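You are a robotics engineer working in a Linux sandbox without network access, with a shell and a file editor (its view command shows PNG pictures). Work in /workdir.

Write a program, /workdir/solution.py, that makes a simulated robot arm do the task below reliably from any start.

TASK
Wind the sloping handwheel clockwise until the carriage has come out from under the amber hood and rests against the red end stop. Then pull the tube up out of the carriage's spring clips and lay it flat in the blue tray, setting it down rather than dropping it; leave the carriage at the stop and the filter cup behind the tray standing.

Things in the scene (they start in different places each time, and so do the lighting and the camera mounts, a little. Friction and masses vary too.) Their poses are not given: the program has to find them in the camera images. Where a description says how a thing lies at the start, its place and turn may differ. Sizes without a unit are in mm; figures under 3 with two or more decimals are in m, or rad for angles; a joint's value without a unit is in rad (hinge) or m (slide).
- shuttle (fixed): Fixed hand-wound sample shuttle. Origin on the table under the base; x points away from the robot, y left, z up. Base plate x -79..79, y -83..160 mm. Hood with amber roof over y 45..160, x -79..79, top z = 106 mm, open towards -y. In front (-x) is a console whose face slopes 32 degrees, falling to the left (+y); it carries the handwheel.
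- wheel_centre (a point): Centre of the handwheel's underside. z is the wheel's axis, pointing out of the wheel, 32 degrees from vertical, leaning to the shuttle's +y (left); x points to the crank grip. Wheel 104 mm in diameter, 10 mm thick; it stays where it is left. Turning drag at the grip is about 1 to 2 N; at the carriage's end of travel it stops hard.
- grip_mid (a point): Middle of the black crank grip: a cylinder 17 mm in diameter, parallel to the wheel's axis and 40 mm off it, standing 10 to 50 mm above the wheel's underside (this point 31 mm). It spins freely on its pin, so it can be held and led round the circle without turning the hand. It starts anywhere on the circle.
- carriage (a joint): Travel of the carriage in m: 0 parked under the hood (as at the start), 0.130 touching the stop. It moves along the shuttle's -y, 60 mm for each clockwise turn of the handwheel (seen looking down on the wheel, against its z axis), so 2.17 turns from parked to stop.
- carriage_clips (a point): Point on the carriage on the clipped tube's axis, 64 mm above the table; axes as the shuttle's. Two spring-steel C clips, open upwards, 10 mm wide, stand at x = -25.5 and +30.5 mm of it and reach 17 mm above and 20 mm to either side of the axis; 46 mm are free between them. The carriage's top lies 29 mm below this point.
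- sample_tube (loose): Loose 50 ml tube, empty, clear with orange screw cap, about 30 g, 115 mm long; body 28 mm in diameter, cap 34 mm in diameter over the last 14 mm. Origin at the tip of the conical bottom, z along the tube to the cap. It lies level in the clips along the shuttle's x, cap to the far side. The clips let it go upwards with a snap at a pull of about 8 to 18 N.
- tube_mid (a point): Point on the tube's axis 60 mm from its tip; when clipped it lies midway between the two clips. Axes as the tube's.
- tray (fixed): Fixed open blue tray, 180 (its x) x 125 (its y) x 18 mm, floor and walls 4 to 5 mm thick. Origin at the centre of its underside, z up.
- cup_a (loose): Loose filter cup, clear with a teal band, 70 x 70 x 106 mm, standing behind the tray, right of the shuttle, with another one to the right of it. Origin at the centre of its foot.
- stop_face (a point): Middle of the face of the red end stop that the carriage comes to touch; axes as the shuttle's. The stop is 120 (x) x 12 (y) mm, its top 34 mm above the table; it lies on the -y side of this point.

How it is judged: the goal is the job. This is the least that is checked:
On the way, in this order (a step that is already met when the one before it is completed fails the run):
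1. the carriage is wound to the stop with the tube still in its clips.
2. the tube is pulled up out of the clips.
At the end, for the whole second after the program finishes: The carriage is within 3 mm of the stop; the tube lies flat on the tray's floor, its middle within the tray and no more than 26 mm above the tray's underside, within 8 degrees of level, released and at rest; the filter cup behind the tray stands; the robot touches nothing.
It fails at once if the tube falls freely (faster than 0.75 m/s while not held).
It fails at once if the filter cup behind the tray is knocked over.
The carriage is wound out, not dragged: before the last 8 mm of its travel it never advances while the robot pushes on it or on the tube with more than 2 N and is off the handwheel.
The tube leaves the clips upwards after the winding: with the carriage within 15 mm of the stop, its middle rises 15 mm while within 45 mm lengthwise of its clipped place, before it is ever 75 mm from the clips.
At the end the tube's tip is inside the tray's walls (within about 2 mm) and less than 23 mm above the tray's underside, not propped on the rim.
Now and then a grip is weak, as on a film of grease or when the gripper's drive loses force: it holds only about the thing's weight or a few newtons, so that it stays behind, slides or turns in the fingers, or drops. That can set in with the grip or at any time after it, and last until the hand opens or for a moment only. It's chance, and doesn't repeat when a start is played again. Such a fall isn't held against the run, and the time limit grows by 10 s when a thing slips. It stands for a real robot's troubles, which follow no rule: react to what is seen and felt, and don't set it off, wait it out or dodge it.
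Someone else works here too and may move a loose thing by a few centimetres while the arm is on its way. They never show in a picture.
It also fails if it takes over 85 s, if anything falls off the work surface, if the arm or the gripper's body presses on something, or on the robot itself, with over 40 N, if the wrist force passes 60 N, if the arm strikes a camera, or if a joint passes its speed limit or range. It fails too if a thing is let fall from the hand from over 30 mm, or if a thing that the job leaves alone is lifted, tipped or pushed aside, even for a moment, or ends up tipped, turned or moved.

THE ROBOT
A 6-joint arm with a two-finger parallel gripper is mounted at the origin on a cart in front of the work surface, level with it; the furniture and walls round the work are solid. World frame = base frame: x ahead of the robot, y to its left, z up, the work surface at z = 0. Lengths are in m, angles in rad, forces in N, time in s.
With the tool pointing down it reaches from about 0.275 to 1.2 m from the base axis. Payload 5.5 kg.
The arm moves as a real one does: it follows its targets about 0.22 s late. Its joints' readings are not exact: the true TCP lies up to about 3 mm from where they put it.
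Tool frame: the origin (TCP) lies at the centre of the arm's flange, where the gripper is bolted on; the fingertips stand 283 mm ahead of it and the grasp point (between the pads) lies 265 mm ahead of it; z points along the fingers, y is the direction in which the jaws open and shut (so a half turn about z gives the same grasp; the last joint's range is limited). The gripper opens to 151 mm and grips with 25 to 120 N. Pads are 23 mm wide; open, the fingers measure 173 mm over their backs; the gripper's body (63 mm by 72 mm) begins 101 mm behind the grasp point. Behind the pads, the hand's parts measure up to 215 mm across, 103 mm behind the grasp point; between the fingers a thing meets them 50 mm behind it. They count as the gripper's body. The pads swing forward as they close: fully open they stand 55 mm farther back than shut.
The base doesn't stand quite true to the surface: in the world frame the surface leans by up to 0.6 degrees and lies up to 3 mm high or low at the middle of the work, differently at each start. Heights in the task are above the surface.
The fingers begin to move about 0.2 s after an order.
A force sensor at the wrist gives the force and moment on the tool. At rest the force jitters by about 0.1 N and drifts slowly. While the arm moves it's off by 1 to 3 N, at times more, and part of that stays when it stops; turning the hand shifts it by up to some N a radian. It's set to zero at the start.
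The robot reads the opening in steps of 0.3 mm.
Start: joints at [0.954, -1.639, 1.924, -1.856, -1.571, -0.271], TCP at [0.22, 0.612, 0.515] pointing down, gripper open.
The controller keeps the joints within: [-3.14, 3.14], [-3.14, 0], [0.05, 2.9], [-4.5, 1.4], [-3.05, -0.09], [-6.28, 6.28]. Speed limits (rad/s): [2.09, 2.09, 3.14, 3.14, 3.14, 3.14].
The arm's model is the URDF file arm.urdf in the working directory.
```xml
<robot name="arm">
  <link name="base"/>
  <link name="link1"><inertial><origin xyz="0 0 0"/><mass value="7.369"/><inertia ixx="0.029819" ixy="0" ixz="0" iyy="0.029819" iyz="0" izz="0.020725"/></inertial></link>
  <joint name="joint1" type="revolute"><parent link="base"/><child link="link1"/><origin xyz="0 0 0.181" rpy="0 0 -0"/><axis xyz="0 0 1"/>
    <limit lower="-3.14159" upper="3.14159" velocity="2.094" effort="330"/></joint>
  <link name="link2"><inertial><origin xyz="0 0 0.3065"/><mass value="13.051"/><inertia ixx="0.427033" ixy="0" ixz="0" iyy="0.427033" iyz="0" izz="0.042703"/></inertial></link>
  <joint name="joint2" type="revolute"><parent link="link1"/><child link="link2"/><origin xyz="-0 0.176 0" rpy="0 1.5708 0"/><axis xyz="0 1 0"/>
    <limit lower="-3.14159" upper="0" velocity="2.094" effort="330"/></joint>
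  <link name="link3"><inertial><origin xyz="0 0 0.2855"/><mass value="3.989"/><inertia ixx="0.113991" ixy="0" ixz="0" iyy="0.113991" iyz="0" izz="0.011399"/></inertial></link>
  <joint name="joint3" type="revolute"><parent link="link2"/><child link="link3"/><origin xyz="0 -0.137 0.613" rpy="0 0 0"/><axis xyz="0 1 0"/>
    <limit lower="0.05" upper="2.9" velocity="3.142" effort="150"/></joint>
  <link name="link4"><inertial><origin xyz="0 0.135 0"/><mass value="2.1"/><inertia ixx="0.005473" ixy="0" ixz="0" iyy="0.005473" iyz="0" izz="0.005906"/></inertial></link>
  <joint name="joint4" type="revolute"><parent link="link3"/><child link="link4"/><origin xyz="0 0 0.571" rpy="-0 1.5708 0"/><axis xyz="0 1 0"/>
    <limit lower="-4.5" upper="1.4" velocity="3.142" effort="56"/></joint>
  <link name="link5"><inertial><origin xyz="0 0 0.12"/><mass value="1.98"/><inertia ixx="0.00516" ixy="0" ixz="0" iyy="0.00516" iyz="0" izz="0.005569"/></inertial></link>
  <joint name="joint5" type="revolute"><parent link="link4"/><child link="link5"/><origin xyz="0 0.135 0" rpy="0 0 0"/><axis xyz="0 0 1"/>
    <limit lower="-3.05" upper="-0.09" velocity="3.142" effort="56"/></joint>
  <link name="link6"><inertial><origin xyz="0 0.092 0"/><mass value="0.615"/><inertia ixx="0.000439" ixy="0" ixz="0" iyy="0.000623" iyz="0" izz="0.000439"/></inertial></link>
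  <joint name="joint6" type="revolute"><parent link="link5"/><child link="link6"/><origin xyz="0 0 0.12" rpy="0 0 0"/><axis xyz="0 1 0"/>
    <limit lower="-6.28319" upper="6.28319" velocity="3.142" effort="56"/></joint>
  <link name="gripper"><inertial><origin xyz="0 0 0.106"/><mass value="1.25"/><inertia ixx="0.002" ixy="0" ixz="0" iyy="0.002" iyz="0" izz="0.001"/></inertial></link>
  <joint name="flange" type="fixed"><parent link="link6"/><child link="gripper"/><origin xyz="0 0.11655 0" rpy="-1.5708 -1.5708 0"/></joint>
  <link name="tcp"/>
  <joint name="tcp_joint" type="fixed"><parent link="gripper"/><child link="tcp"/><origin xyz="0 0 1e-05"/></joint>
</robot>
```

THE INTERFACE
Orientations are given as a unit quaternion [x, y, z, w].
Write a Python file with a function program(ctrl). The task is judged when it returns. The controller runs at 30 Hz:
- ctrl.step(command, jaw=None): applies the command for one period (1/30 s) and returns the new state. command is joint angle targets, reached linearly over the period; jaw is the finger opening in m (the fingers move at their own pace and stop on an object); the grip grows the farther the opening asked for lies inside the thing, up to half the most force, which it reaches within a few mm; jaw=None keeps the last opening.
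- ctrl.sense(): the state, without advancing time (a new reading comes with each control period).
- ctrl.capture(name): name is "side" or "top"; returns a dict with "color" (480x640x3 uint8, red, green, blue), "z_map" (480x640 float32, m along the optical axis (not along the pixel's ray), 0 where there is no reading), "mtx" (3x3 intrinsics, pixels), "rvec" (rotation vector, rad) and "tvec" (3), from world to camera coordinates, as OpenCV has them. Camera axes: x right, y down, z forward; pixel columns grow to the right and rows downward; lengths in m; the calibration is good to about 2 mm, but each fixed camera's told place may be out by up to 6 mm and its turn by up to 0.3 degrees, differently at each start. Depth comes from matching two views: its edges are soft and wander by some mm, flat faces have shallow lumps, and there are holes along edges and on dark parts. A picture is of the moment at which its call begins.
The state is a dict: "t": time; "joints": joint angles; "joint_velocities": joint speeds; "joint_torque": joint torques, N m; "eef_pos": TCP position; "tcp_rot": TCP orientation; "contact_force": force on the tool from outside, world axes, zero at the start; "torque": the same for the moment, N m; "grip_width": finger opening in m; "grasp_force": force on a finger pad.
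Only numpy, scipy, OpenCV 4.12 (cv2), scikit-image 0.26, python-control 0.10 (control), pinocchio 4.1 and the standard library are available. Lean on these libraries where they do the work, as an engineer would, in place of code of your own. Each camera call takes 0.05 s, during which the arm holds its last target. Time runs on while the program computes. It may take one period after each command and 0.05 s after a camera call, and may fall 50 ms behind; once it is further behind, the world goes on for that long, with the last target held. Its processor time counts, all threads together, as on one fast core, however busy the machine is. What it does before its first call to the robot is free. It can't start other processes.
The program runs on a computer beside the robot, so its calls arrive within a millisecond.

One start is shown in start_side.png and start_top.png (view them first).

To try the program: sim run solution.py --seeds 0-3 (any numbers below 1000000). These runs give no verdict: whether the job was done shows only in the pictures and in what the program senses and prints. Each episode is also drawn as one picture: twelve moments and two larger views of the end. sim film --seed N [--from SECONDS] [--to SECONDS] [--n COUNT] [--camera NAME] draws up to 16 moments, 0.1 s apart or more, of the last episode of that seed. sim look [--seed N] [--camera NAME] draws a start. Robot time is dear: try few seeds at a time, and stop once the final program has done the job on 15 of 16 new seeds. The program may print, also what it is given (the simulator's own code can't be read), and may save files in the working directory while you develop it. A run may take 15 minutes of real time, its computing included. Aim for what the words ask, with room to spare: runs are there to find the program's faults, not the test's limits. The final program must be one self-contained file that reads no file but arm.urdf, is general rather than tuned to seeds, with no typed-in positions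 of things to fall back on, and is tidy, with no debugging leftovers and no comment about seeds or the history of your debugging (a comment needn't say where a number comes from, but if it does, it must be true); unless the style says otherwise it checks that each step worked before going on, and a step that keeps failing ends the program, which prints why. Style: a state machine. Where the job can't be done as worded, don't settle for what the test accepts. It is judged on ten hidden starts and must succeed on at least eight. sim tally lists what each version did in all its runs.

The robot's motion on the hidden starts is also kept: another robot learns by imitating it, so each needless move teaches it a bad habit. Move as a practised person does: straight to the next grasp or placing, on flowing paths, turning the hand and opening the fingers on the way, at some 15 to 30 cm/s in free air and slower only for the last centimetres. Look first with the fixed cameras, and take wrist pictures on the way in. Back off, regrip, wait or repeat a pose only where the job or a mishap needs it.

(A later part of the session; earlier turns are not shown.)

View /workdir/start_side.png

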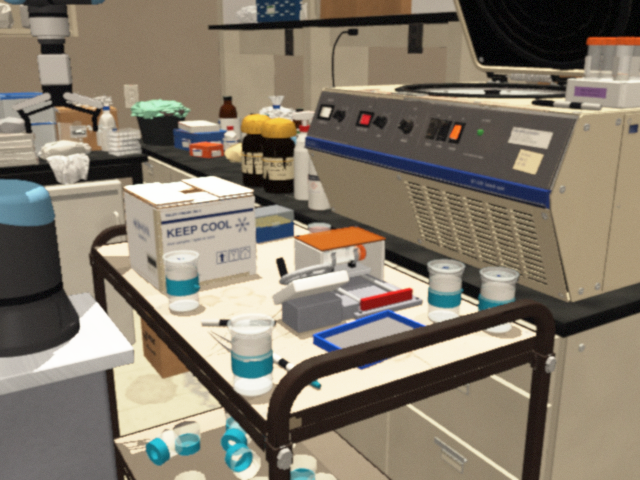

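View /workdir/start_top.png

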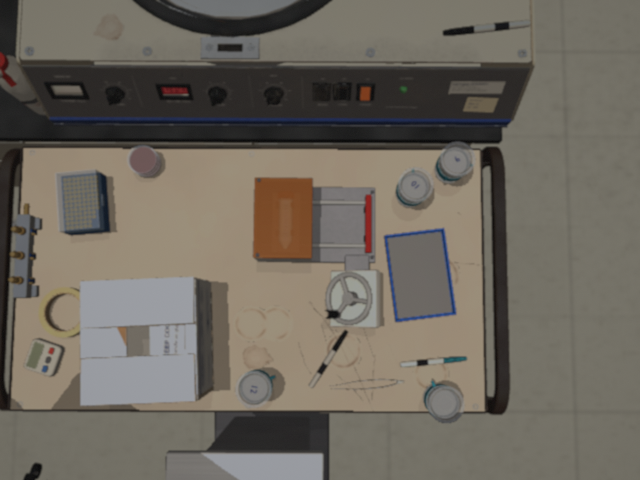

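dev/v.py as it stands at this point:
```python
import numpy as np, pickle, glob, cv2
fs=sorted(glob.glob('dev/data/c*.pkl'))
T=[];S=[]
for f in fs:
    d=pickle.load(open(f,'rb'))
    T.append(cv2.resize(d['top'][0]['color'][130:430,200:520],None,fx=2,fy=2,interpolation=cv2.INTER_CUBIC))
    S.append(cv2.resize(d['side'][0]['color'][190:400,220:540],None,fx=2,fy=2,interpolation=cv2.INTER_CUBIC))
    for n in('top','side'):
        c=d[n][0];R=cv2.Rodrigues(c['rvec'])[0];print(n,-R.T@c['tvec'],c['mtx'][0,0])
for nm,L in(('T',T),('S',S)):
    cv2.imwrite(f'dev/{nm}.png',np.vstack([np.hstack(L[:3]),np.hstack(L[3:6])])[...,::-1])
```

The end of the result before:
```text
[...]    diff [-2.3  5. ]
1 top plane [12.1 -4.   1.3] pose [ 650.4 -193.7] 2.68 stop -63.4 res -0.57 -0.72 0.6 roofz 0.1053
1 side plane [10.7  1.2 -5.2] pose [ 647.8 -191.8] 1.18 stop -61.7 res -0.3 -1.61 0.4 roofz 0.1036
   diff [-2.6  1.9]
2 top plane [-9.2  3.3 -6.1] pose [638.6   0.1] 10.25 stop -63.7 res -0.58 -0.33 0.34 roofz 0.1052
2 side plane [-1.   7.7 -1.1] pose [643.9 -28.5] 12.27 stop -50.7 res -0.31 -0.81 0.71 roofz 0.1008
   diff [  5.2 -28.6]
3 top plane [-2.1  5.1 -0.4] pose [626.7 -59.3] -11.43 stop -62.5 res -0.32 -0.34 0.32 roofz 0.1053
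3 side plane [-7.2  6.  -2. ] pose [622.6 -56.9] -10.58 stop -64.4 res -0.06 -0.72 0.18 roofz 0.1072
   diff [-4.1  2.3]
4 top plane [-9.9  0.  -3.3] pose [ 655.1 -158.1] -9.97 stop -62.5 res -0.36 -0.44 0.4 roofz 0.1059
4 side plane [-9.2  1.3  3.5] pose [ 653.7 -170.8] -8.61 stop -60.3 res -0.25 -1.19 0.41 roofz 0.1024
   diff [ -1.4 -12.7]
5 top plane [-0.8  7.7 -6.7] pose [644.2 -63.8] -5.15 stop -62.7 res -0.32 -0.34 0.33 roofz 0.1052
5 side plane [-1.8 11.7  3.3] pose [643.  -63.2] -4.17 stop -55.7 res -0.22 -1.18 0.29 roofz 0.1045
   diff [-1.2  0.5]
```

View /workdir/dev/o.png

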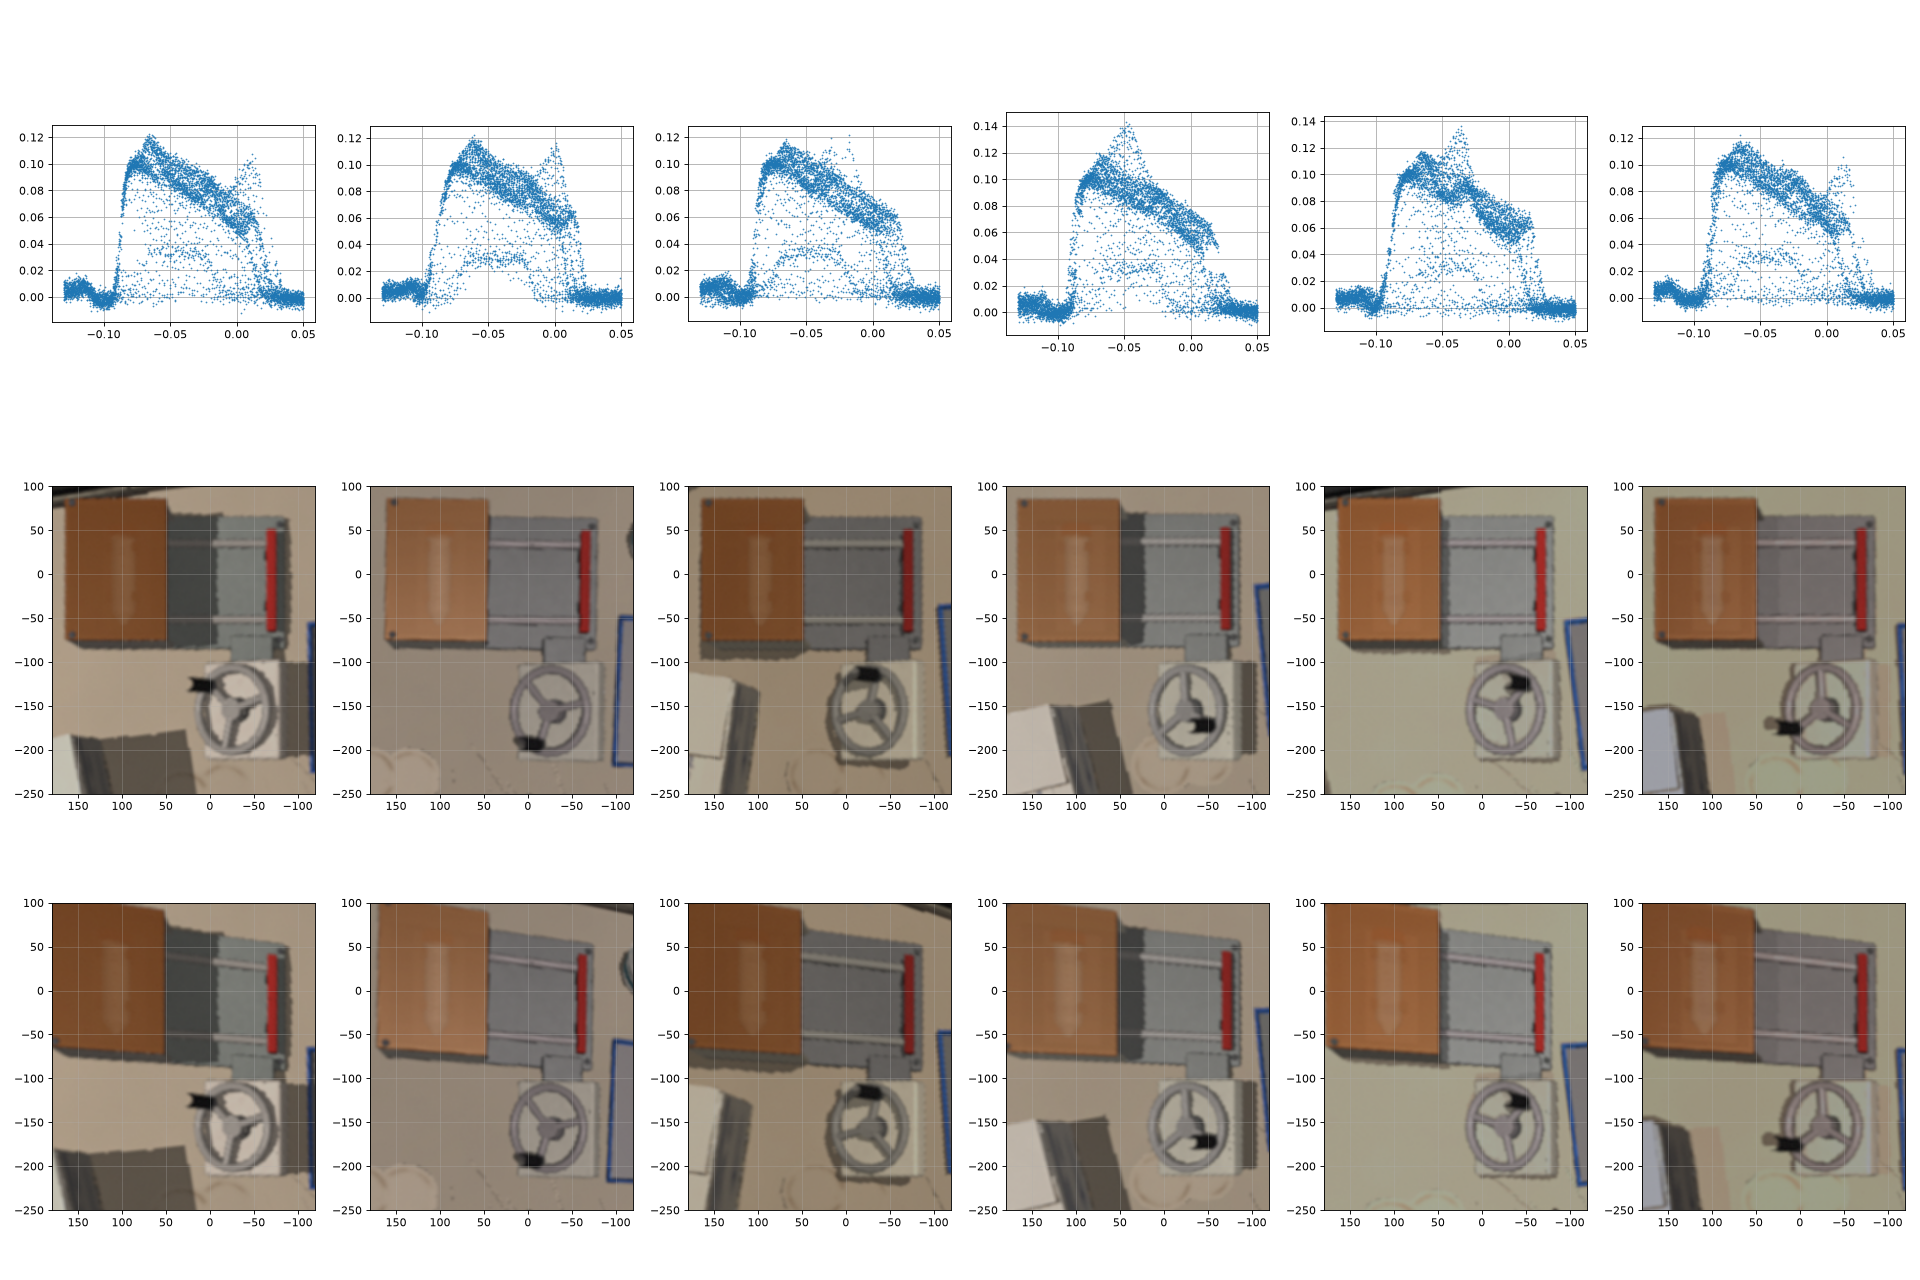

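```bash
cd /workdir; cat > dev/a_head.py <<'E'
"""Wind the sample shuttle out to its stop, then move the tube from its clips to the tray.

The job runs as a state machine (class Job). Things are located in the top picture, in a
"table frame" whose z = 0 is the work surface; the side camera and the touch of the fingers
on the crank grip then tell where that frame lies for the robot.
"""
import itertools
from dataclasses import dataclass

import cv2
import numpy as np
import pinocchio as pin
from scipy import ndimage
from scipy.interpolate import BSpline
from scipy.optimize import least_squares
from scipy.spatial.transform import Rotation, Slerp
from skimage.measure import find_contours

UP = np.array([0.0, 0.0, 1.0])

# Shapes of the things (m, rad).
ROOF_HEIGHT = 0.106
STOP_HEIGHT = 0.034
WHEEL_SLOPE = np.radians(32)
WHEEL_RIM_RADIUS = 0.047        # middle of the rim
WHEEL_THICKNESS = 0.010
CRANK_RADIUS = 0.040
GRIP_DIAMETER = 0.017
GRIP_MID_HEIGHT = 0.030         # above the wheel's underside
CARRIAGE_TRAVEL = 0.130
TRAVEL_PER_RAD = 0.060 / (2 * np.pi)
CLIP_HEIGHT = 0.064
TUBE_DIAMETER = 0.028
TUBE_MID_TO_TIP = 0.060
TUBE_MID_TO_CAP = 0.048         # to the middle of the cap
CAP_RADIUS = 0.017
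CAP_LENGTH = 0.014
TRAY_HALF = np.array([0.090, 0.0625])
TRAY_HEIGHT = 0.018
TRAY_WALL = 0.005

# Colours: OpenCV hue from, hue to, least saturation, and RGB weights that bring out the outline.
ORANGE = (5, 17, 105, (1.0, -1.0, 0.0))
RED = (172, 4, 130, (1.0, -1.0, 0.0))
BLUE = (100, 125, 90, (-1.0, 0.0, 1.0))


class Failure(Exception):
    """A step cannot be completed; the message says why."""


def rot_z(angle):
    c, s = np.cos(angle), np.sin(angle)
    return np.array([[c, -s, 0.0], [s, c, 0.0], [0.0, 0.0, 1.0]])


def unit(v):
    return v / np.linalg.norm(v)


def wrap(angle):
    return (angle + np.pi) % (2 * np.pi) - np.pi


def box(x, y, z):
    return np.array(list(itertools.product(x, y, z)))


@dataclass
class Frame:
    origin: np.ndarray
    axes: np.ndarray

    @classmethod
    def flat(cls, x, y, yaw):
        return cls(np.array([x, y, 0.0]), rot_z(yaw))

    def outer(self, local):
        return np.asarray(local) @ self.axes.T + self.origin

    def local(self, outer):
        return (np.asarray(outer) - self.origin) @ self.axes


E
cat > dev/b_per.py <<'E'
# ---------------------------------------------------------------------------- seeing

class View:
    """One colour and depth picture; `told` maps the frame wanted to the camera's told world."""

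    def __init__(self, shot, told=None):
        self.shot = shot
        self.color, self.depth, self.mtx = shot["color"], shot["z_map"], shot["mtx"]
        self.hsv = cv2.cvtColor(self.color, cv2.COLOR_RGB2HSV)
        axes = cv2.Rodrigues(shot["rvec"])[0].T
        self.camera = Frame(-axes @ np.ravel(shot["tvec"]), axes)
        if told is not None:
            self.camera = Frame(told.local(self.camera.origin), told.axes.T @ axes)

    def rays(self, pixels):
        xy = (np.asarray(pixels) - self.mtx[:2, 2]) / np.diag(self.mtx)[:2]
        return np.concatenate([xy, np.ones_like(xy[..., :1])], axis=-1) @ self.camera.axes.T

    def project(self, points):
        p = self.camera.local(points)
        return p[..., :2] / p[..., 2:] * np.diag(self.mtx)[:2] + self.mtx[:2, 2]

    def on_plane(self, pixels, normal, offset):
        rays, eye = self.rays(pixels), self.camera.origin
        return eye + rays * ((offset - eye @ normal) / (rays @ normal))[..., None]

    def cloud(self, mask=None, stride=1):
        """3D points of the masked pixels that have a depth reading."""
        valid = self.depth > 0 if mask is None else mask & (self.depth > 0)
        v, u = (i * stride for i in np.nonzero(valid[::stride, ::stride]))
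        return self.camera.origin + self.rays(np.c_[u, v]) * self.depth[v, u, None]

    def sample(self, image, points):
        """Values of `image` where the points appear."""
        pixels = np.moveaxis(self.project(points)[..., ::-1], -1, 0)
        return ndimage.map_coordinates(image, pixels, output=float, order=1, mode="nearest")

    def blobs(self, colour, least_pixels):
        """(mask, 3D points) of each patch of the colour, the largest first."""
        low, high, saturation, _ = colour
        hue = self.hsv[..., 0].astype(np.int16)
        mask = (((hue - low) % 180 <= (high - low) % 180)
                & (self.hsv[..., 1] >= saturation) & (self.hsv[..., 2] > 30))
        _, labels, stats, _ = cv2.connectedComponentsWithStats(mask.astype(np.uint8))
        areas = stats[:, cv2.CC_STAT_AREA]
        for i in np.argsort(-areas):
            if i > 0 and areas[i] >= least_pixels:
                points = self.cloud(labels == i)
                if len(points) >= least_pixels / 3:
                    yield labels == i, points

    def outline(self, mask, colour):
        """Sub-pixel outer contour of a patch, halfway between its colour and its surroundings."""
        u, v, w, h = cv2.boundingRect(mask.astype(np.uint8))
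        corner = np.maximum([u - 5, v - 5], 0)
        window = np.s_[corner[1]:v + h + 5, corner[0]:u + w + 5]
        patch, tint = mask[window], self.color[window] @ np.array(colour[3])
        solid = ndimage.binary_fill_holes(patch)
        near = ndimage.binary_dilation(solid, iterations=2)
        outside = np.median(tint[ndimage.binary_dilation(near, iterations=2) & ~near])
        inside = ndimage.maximum_filter(np.where(patch, tint, outside + 20), 5)
        field = np.where(near, tint - (inside + outside) / 2, -20)
        field[ndimage.binary_erosion(solid, iterations=2)] = 20
        return max(find_contours(field, 0), key=len)[:, ::-1] + corner

    def outline_error(self, corners, outline):
        """Signed pixel distances of outline points from the silhouette of a convex body."""
        p = self.project(corners)
        p = p[cv2.convexHull(p.astype(np.float32), returnPoints=False)[:, 0]]
        edges = np.roll(p, -1, axis=0) - p
        normals = edges[:, ::-1] * [1, -1] / np.linalg.norm(edges, axis=1, keepdims=True)
        return (outline @ normals.T - (normals * p).sum(axis=1)).max(axis=1)


def fit(residuals, guess):
    return least_squares(residuals, guess, loss="soft_l1", f_scale=0.5, x_scale=0.01,
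                         xtol=1e-4, ftol=1e-4)


def find_patch(view, name, colour, height, length):
    """The largest patch of a colour that has about the given height above the table and length."""
    for mask, points in view.blobs(colour, 100):
        middle = np.median(points, axis=0)
        reach = np.percentile(np.linalg.norm((points - middle)[:, :2], axis=1), 90)
        if abs(middle[2] - height) < 0.03 and 0.3 * length < reach < 0.8 * length:
            return mask, middle
    raise Failure(f"the {name} is not in the picture")


def find_surface(view, near):
    """Frame, in the view's world, whose z = 0 is the work surface round the point `near`."""
    points = view.cloud(stride=3) - [*near[:2], 0]
    points = points[(np.hypot(*points[:, :2].T) < 0.35) & (abs(points[:, 2]) < 0.025)]
    terms = np.c_[points[:, :2], np.ones(len(points))]
    plane = np.array([0, 0, np.median(points[:, 2])])
    for tolerance in (0.008, 0.006, 0.005, 0.005):
        flat = abs(terms @ plane - points[:, 2]) < tolerance
        plane = np.linalg.lstsq(terms[flat], points[flat, 2], rcond=None)[0]
    axes = Rotation.from_rotvec([plane[1], -plane[0], 0]).as_matrix()
    return Frame([*near[:2], plane[2]] - axes @ [*near[:2], 0], axes)


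def shuttle_error(view, shuttle, stop_y, outlines):
    roof = box((-0.079, 0.079), (0.045, 0.160), (ROOF_HEIGHT - 0.002, ROOF_HEIGHT))
    stop = box((-0.060, 0.060), (stop_y - 0.012, stop_y), (0.012, STOP_HEIGHT))
    return np.concatenate([view.outline_error(shuttle.outer(body), outline)
                           for body, outline in zip((roof, stop), outlines)])


def shuttle_patches(view):
    """Outlines and middles of the amber roof and the red stop, and the roof's mask."""
    roof, roof_middle = find_patch(view, "amber hood", ORANGE, ROOF_HEIGHT, 0.158)
    stop, stop_middle = find_patch(view, "red stop", RED, STOP_HEIGHT - 0.010, 0.120)
    return (view.outline(roof, ORANGE), view.outline(stop, RED)), roof_middle, stop_middle, roof


def find_shuttle(view):
    """The shuttle's frame and the y of the stop's face in it."""
    outlines, roof, stop, _ = shuttle_patches(view)
    left = unit((roof - stop)[:2])
    origin = roof[:2] - left * (0.045 + 0.160) / 2
    guess = [*origin, np.arctan2(-left[0], left[1]), (stop[:2] - origin) @ left + 0.006]
    best = fit(lambda p: shuttle_error(view, Frame.flat(*p[:3]), p[3], outlines), guess)
    if np.median(abs(best.fun)) > 1.5:
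        raise Failure("the hood and the stop do not fit the shuttle's shape")
    return Frame.flat(*best.x[:3]), best.x[3]


def find_shift(view, shuttle, stop_y):
    """How far from `shuttle` this view sees it: across the picture by outline, in range by depth."""
    outlines, _, _, roof = shuttle_patches(view)
    roof_height = np.median(view.cloud(ndimage.binary_erosion(roof, iterations=2))[:, 2])

    def residuals(shift):
        moved = Frame(shuttle.origin + shift, shuttle.axes)
        heights = np.array([shift[2], shift[2] + ROOF_HEIGHT - roof_height])
        return np.r_[shuttle_error(view, moved, stop_y, outlines), np.repeat(heights / 0.001, 100)]

    return fit(residuals, np.zeros(3)).x


def find_tray(view):
    mask, _ = find_patch(view, "blue tray", BLUE, TRAY_HEIGHT - 0.008, 2 * TRAY_HALF[0])
    outline = view.outline(mask, BLUE)
    rim = view.on_plane(outline, UP, TRAY_HEIGHT)[:, :2]
    centre, (a, b), degrees = cv2.minAreaRect((rim * 1000).astype(np.float32))
    yaw = wrap(2 * np.radians(degrees + (90 if a < b else 0))) / 2
    body = box(*np.outer(TRAY_HALF, (-1, 1)), (0, TRAY_HEIGHT))
    best = fit(lambda p: view.outline_error(Frame.flat(*p).outer(body), outline),
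               [*np.divide(centre, 1000), yaw])
    if np.median(abs(best.fun)) > 1.5:
        raise Failure("the blue patch does not fit the tray's shape")
    return Frame.flat(*best.x)


def circle(radius, angles, height=0.0):
    angles = np.asarray(angles)
    return np.stack([radius * np.cos(angles), radius * np.sin(angles),
                     np.full_like(angles, height)], axis=-1)


def find_wheel(view, shuttle):
    """Frame at the centre of the wheel's underside: z is its axis and x the shuttle's x."""
    axes = shuttle.axes @ Rotation.from_rotvec([-WHEEL_SLOPE, 0, 0]).as_matrix()
    axis = axes[:, 2]
    points = view.cloud(stride=2)
    x, y, z = shuttle.local(points).T
    console = points[(x > -0.23) & (x < -0.09) & (y > -0.10) & (y < 0.05) & (z > 0.05) & (z < 0.15)]
    if len(console) < 200:
        raise Failure("there is no console in front of the shuttle")
    face = Frame(np.median(console, axis=0), axes)

    # The grey rim is bluer than the cream console and the table on either side of it.
    blueness = view.color[..., 2] / (view.color.sum(axis=2) + 30.0)
    angles = np.linspace(0, 2 * np.pi, 48, endpoint=False)
    for span in (0.030, 0.008, 0.002):
        steps = np.linspace(-span, span, 17)
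        centres = box(steps, steps, (0,))[:, None]
        inner, rim, outer = (view.sample(blueness, face.outer(centres + circle(r, angles)))
                             for r in WHEEL_RIM_RADIUS + np.array([-0.009, 0, 0.009]))
        contrast = np.clip(rim - (inner + outer) / 2, -0.02, 0.02).mean(axis=1)
        pixel = view.project(face.outer(centres[contrast.argmax(), 0]))
        ring = view.project(face.outer(centres[contrast.argmax()] + circle(WHEEL_RIM_RADIUS, angles)))
        mask = cv2.polylines(np.zeros(view.depth.shape, np.uint8), [np.int32(ring.round())], True, 1)
        level = np.percentile(view.cloud(mask > 0) @ axis, 60)
        face = Frame(view.on_plane(pixel, axis, level), axes)
    if contrast.max() < 0.003:
        raise Failure("the handwheel's rim is not in the picture")
    return Frame(face.origin - axis * 0.7 * WHEEL_THICKNESS, axes)


def find_crank(view, wheel):
    """Angle of the black grip about the wheel's z axis."""
    to_eye = unit(wheel.local(view.camera.origin)[:2])
    facing = np.arctan2(to_eye[1], to_eye[0]) + np.linspace(-1.2, 1.2, 7)
    flank = np.concatenate([circle(GRIP_DIAMETER / 2, facing, GRIP_MID_HEIGHT + h)
                            for h in np.linspace(-0.017, 0.017, 7)])
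    angles = np.radians(np.arange(360.0))
    grey = view.sample(view.hsv[..., 2], wheel.outer(circle(CRANK_RADIUS, angles)[:, None] + flank))
    darkness = 1 - grey.mean(axis=1) / np.median(grey)
    if darkness.max() < 0.45:
        raise Failure("the crank grip is not in the picture")
    near = abs(wrap(angles - angles[darkness.argmax()])) < 0.5
    weights = np.maximum(darkness - 0.7 * darkness.max(), 0) * near
    return np.angle(weights @ np.exp(1j * angles))


E
cat > dev/v5.py <<'E'
exec(open('dev/a_head.py').read()+open('dev/b_per.py').read())
import pickle,glob,time
np.set_printoptions(precision=1,suppress=True)
L=[]
for f in sorted(glob.glob('dev/data/c*.pkl')):
  d=pickle.load(open(f,'rb'))
  for k in range(2):
    t=time.process_time()
    raw=View(d['top'][k]);near=find_patch(raw,'s',RED,.024,.12)[1]
    tt=find_surface(raw,near);top=View(d['top'][k],tt);sh,sy=find_shuttle(top)
    ts=find_surface(View(d['side'][k]),near);side=View(d['side'][k],ts);s=find_shift(side,sh,sy)
    tray=find_tray(top);w=find_wheel(top,sh);a=find_crank(top,w)
    print(sh.origin*1e3,round(sy*1e3,1),'shift',s*1e3,'told diff',(ts.outer(sh.origin+s)-tt.outer(sh.origin))*1e3,'wheel',sh.local(w.origin)*1e3,np.degrees(a).round(1),'tray',sh.local(tray.origin)*1e3,round(time.process_time()-t,2))
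  row=[]
  for v,o in((top,0),(side,s)):
    c=v.project(w.origin+o).astype(int)-[45,45];im=cv2.resize(v.color[c[1]:c[1]+80,c[0]:c[0]+90],None,fx=4,fy=4,interpolation=cv2.INTER_CUBIC)
    an=np.linspace(0,6.28,30)
    for P in (circle(.047,an,.007),circle(.04,a)+circle(.0085,an[::3],.05),circle(.04,a)+circle(.0085,an[::3],.01)):
      for p in (v.project(w.outer(P)+o)-c+.5)*4: cv2.circle(im,tuple(p.astype(int)),1,(0,255,0),-1)
    row.append(im)
  L.append(np.vstack(row))
cv2.imwrite('dev/o.png',np.hstack(L)[...,::-1])
E
OMP_NUM_THREADS=1 python3 dev/v5.py
```

View /workdir/dev/o.png

```text
[662.5 -88.2   0. ] -62.3 shift [-2.9  5.8 -0.5] told diff [-2.9  5.8 -1.2] wheel [-156.2  -27.8   82.6] 44.7 tray [-136.  -174.6    0. ] 0.53
[662.6 -88.1   0. ] -62.4 shift [-0.9  8.4 -2. ] told diff [-0.9  8.4 -2.3] wheel [-153.9  -27.4   83.7] 47.7 tray [-135.9 -174.9    0. ] 0.16
[ 648.9 -194.     0. ] -62.3 shift [ 3.1  5.9 -1.9] told diff [ 3.2  5.9 -7.9] wheel [-156.6  -29.6   82.6] 155.0 tray [-128.8 -170.1    0. ] 0.18
[ 648.8 -194.     0. ] -62.3 shift [ 4.7  6.8 -3. ] told diff [ 4.8  6.8 -8.2] wheel [-156.8  -29.4   81.9] 154.9 tray [-128.8 -169.9    0. ] 0.11
[638.5  -1.4   0. ] -62.4 shift [  6.5 -13.   -4.9] told diff [  6.5 -13.    0.3] wheel [-153.2  -28.7   81.7] -16.5 tray [-111.5 -172.1    0. ] 0.14
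[638.5  -1.3   0. ] -62.4 shift [  5.9 -14.2  -4.9] told diff [  5.9 -14.1   0.8] wheel [-153.1  -28.9   83.2] -16.7 tray [-111.4 -172.2    0. ] 0.13
[627.2 -58.9   0. ] -63.0 shift [-7.6 -0.   0.2] told diff [-7.6 -0.  -1. ] wheel [-156.4  -28.4   82.2] -112.7 tray [ -89.5 -172.8    0. ] 0.18
[627.  -58.9   0. ] -63.0 shift [-8.4 -1.9  0.5] told diff [-8.4 -1.9 -0.5] wheel [-156.3  -28.3   82.4] -112.9 tray [ -89.5 -172.7    0. ] 0.19
[ 655.3 -158.6    0. ] -62.2 shift [ 0.9 -5.2 -2.9] told diff [ 0.9 -5.2  3.8] wheel [-155.5  -28.    82.2] -44.9 tray [-127.9 -168.3    0. ] 0.12
[ 655.3 -158.5    0. ] -62.2 shift [ 0.1 -5.9 -2.7] told diff [ 0.1 -5.9  4.1] wheel [-155.4  -28.2   83.7] -45.1 tray [-127.9 -168.3    0. ] 0.12
[644.2 -64.6   0. ] -61.9 shift [-1.7  2.8 -1.1] told diff [-1.7  2.9  8.9] wheel [-156.5  -28.4   80.2] 118.2 tray [-136.7 -176.5    0. ] 0.15
[644.1 -64.5   0. ] -62.0 shift [ 0.1  5.2 -2.9] told diff [0.1 5.3 8.3] wheel [-156.2  -28.7   79.4] 118.5 tray [-136.6 -176.6    0. ] 0.09
```

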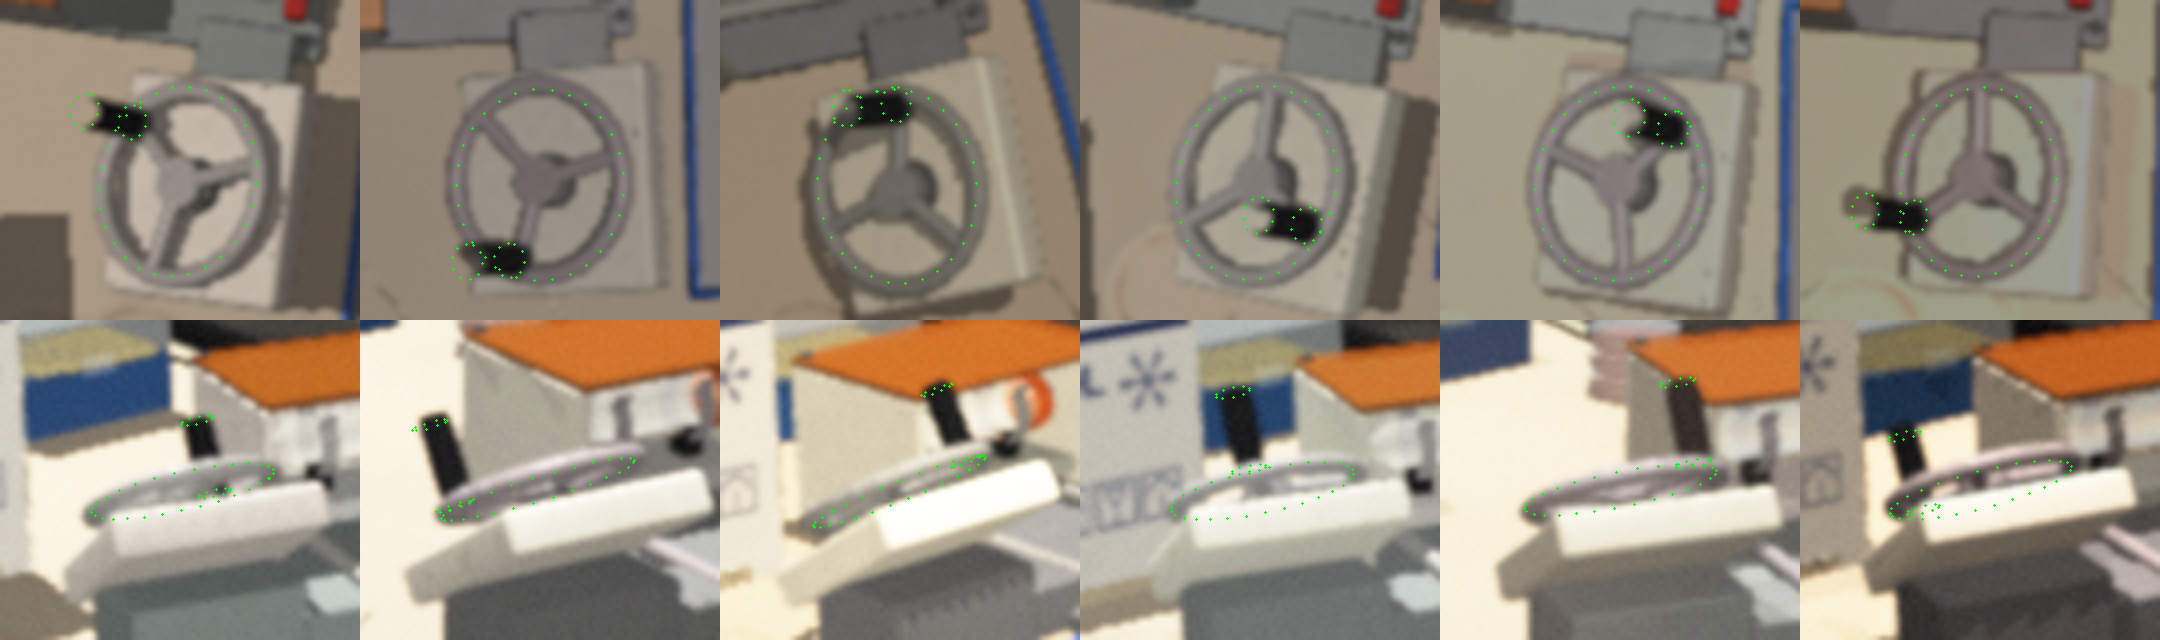

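```bash
cd /workdir; cat > dev/exp1.py <<'E'
import pickle
DT=1/30
class Log:
    def __init__(s,c): s.c=c;s.L=[];s.shots=[]
    def step(s,q,jaw=None):
        r=s.c.step(q,jaw);s.L.append(dict(r,cmd=np.array(q),jaw=jaw));return r
    def sense(s): return s.c.sense()
    def capture(s,n):
        r=s.c.capture(n);s.shots.append((n,s.c.sense(),r));return r
model=pin.buildModelFromUrdf('arm.urdf');data=model.createData();fid=model.getFrameId('tcp')
def ik(p,R,q):
    T=pin.SE3(R,p-R[:,2]*.265)
    for _ in range(20):
        pin.framesForwardKinematics(model,data,q);e=pin.log6(data.oMf[fid].actInv(T)).vector
        if np.linalg.norm(e)<1e-6:break
        q=q+np.linalg.solve(pin.computeFrameJacobian(model,data,q,fid),e)
    return q
def program(c):
    c=Log(c);M={}
    try: run(c,M)
    finally: pickle.dump((c.L,c.shots,M),open('/workdir/dev/exp_%d.pkl'%int(M['w'][0]*1e3),'wb'))
def run(c,M):
    a,b=c.capture('top'),c.capture('side')
    raw=View(a);near=find_patch(raw,'s',RED,.024,.12)[1]
    tt=find_surface(raw,near);top=View(a,tt);sh,sy=find_shuttle(top)
    ts=find_surface(View(b),near);s=find_shift(View(b,ts),sh,sy)
    w=find_wheel(top,sh);an=find_crank(top,w)
    off=(ts.outer(sh.origin+s)-tt.outer(sh.origin))/2
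    W=Frame(tt.outer(w.origin)+off,tt.axes@w.axes);M['w']=W.origin;M['ax']=W.axes;M['an']=an;print(W.origin,an)
    st=c.sense();q=st['joints'];R0=Rotation.from_quat(st['tcp_rot']).as_matrix();p0=st['eef_pos']+R0[:,2]*.265
    R=np.c_[W.axes[:,1],W.axes[:,0],-W.axes[:,2]]
    g=W.outer(circle(.04,an,.038));n=W.axes[:,2]
    sp=BSpline([0,0,0,0,.6,1,1,1,1],[p0,p0+(g-p0)*[.3,.3,0]+[0,0,.05],g+n*.22,g+n*.08,g],3)
    sl=Slerp([0,1],Rotation.from_matrix([R0,R]))
    for t in np.linspace(0,1,140):
        u=t*t*(3-2*t);v=min(u/.75,1);q=ik(sp(u),sl(v*v*(3-2*v)).as_matrix(),q);st=c.step(q,.045)
    for i in range(15): st=c.step(q)
    c.capture('top');c.capture('side')
    f0=st['contact_force'];d=np.zeros(3)
    def adm(st,gain):
        F=(st['contact_force']-f0)
        if np.linalg.norm(F)>45: raise Failure('force')
        F=F-np.clip(F,-1,1);return np.clip(F*gain,-.02,.02)*DT
    for j in np.r_[np.linspace(.045,.010,70),np.ones(40)*.01]:
        d+=adm(st,.0003);q=ik(g+d,R,q);st=c.step(q,j)
    print('d',d@W.axes,st['grip_width'],st['grasp_force'])
    c.capture('top');c.capture('side')
    th=0
    for i in range(900):
        om=min(.6+i*.003,1.8,i*.04,max(.4,(13.4-th)*2));th+=om*DT
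        er=W.axes@circle(1,an-th+.22*om);et=np.cross(er,n)
        e=adm(st,.0003);d+=er*(e@er)+n*(e@n)
        q=ik(W.outer(circle(.04,an-th,.038))+d,R,q);st=c.step(q)
        if th>12.5 and (st['contact_force']-f0)@et<-8: break
        if th>14.3:break
    print(th,d@W.axes)
    for i in range(15): st=c.step(q)
    c.capture('top');c.capture('side')
    for i in range(25): st=c.step(q,.045)
    g=W.outer(circle(.04,an-th,.038))+d
    for t in np.linspace(0,1,30):
        q=ik(g+n*.08*t*t*(3-2*t),R,q);st=c.step(q)
    for i in range(15): st=c.step(q)
    c.capture('top');c.capture('side')
E
cat dev/a_head.py dev/b_per.py dev/exp1.py > dev/e1.py; sim run dev/e1.py --seeds 2; ls dev pics
```

```text
seed 2: ran (27.12 s, 0.23 s of it while the program computed)
  peaks (forces smoothed over 0.04 s; joint_speed as a share of its limit): {'wrist_N': 22.93, 'joint_speed': 0.21}
  printed:
    [ 0.50373592 -0.08600861  0.08565776] 0.7814495893080914
    d [-0.00019204 -0.00019506  0.00076136] 0.012361 60.69315058761276
    13.720553633847745 [-0.0013915   0.00196128  0.00086323]
seed 2 drawn, picture: /workdir/pics/film_7_2.png
1 run
dev:
S.png
T.png
a_head.py
b_per.py
data
e1.py
exp1.py
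exp_503.pkl
grab.py
o.png
per.py
v.py
v2.py
v3.py
v4.py
v5.py

pics:
film_7_2.png
```

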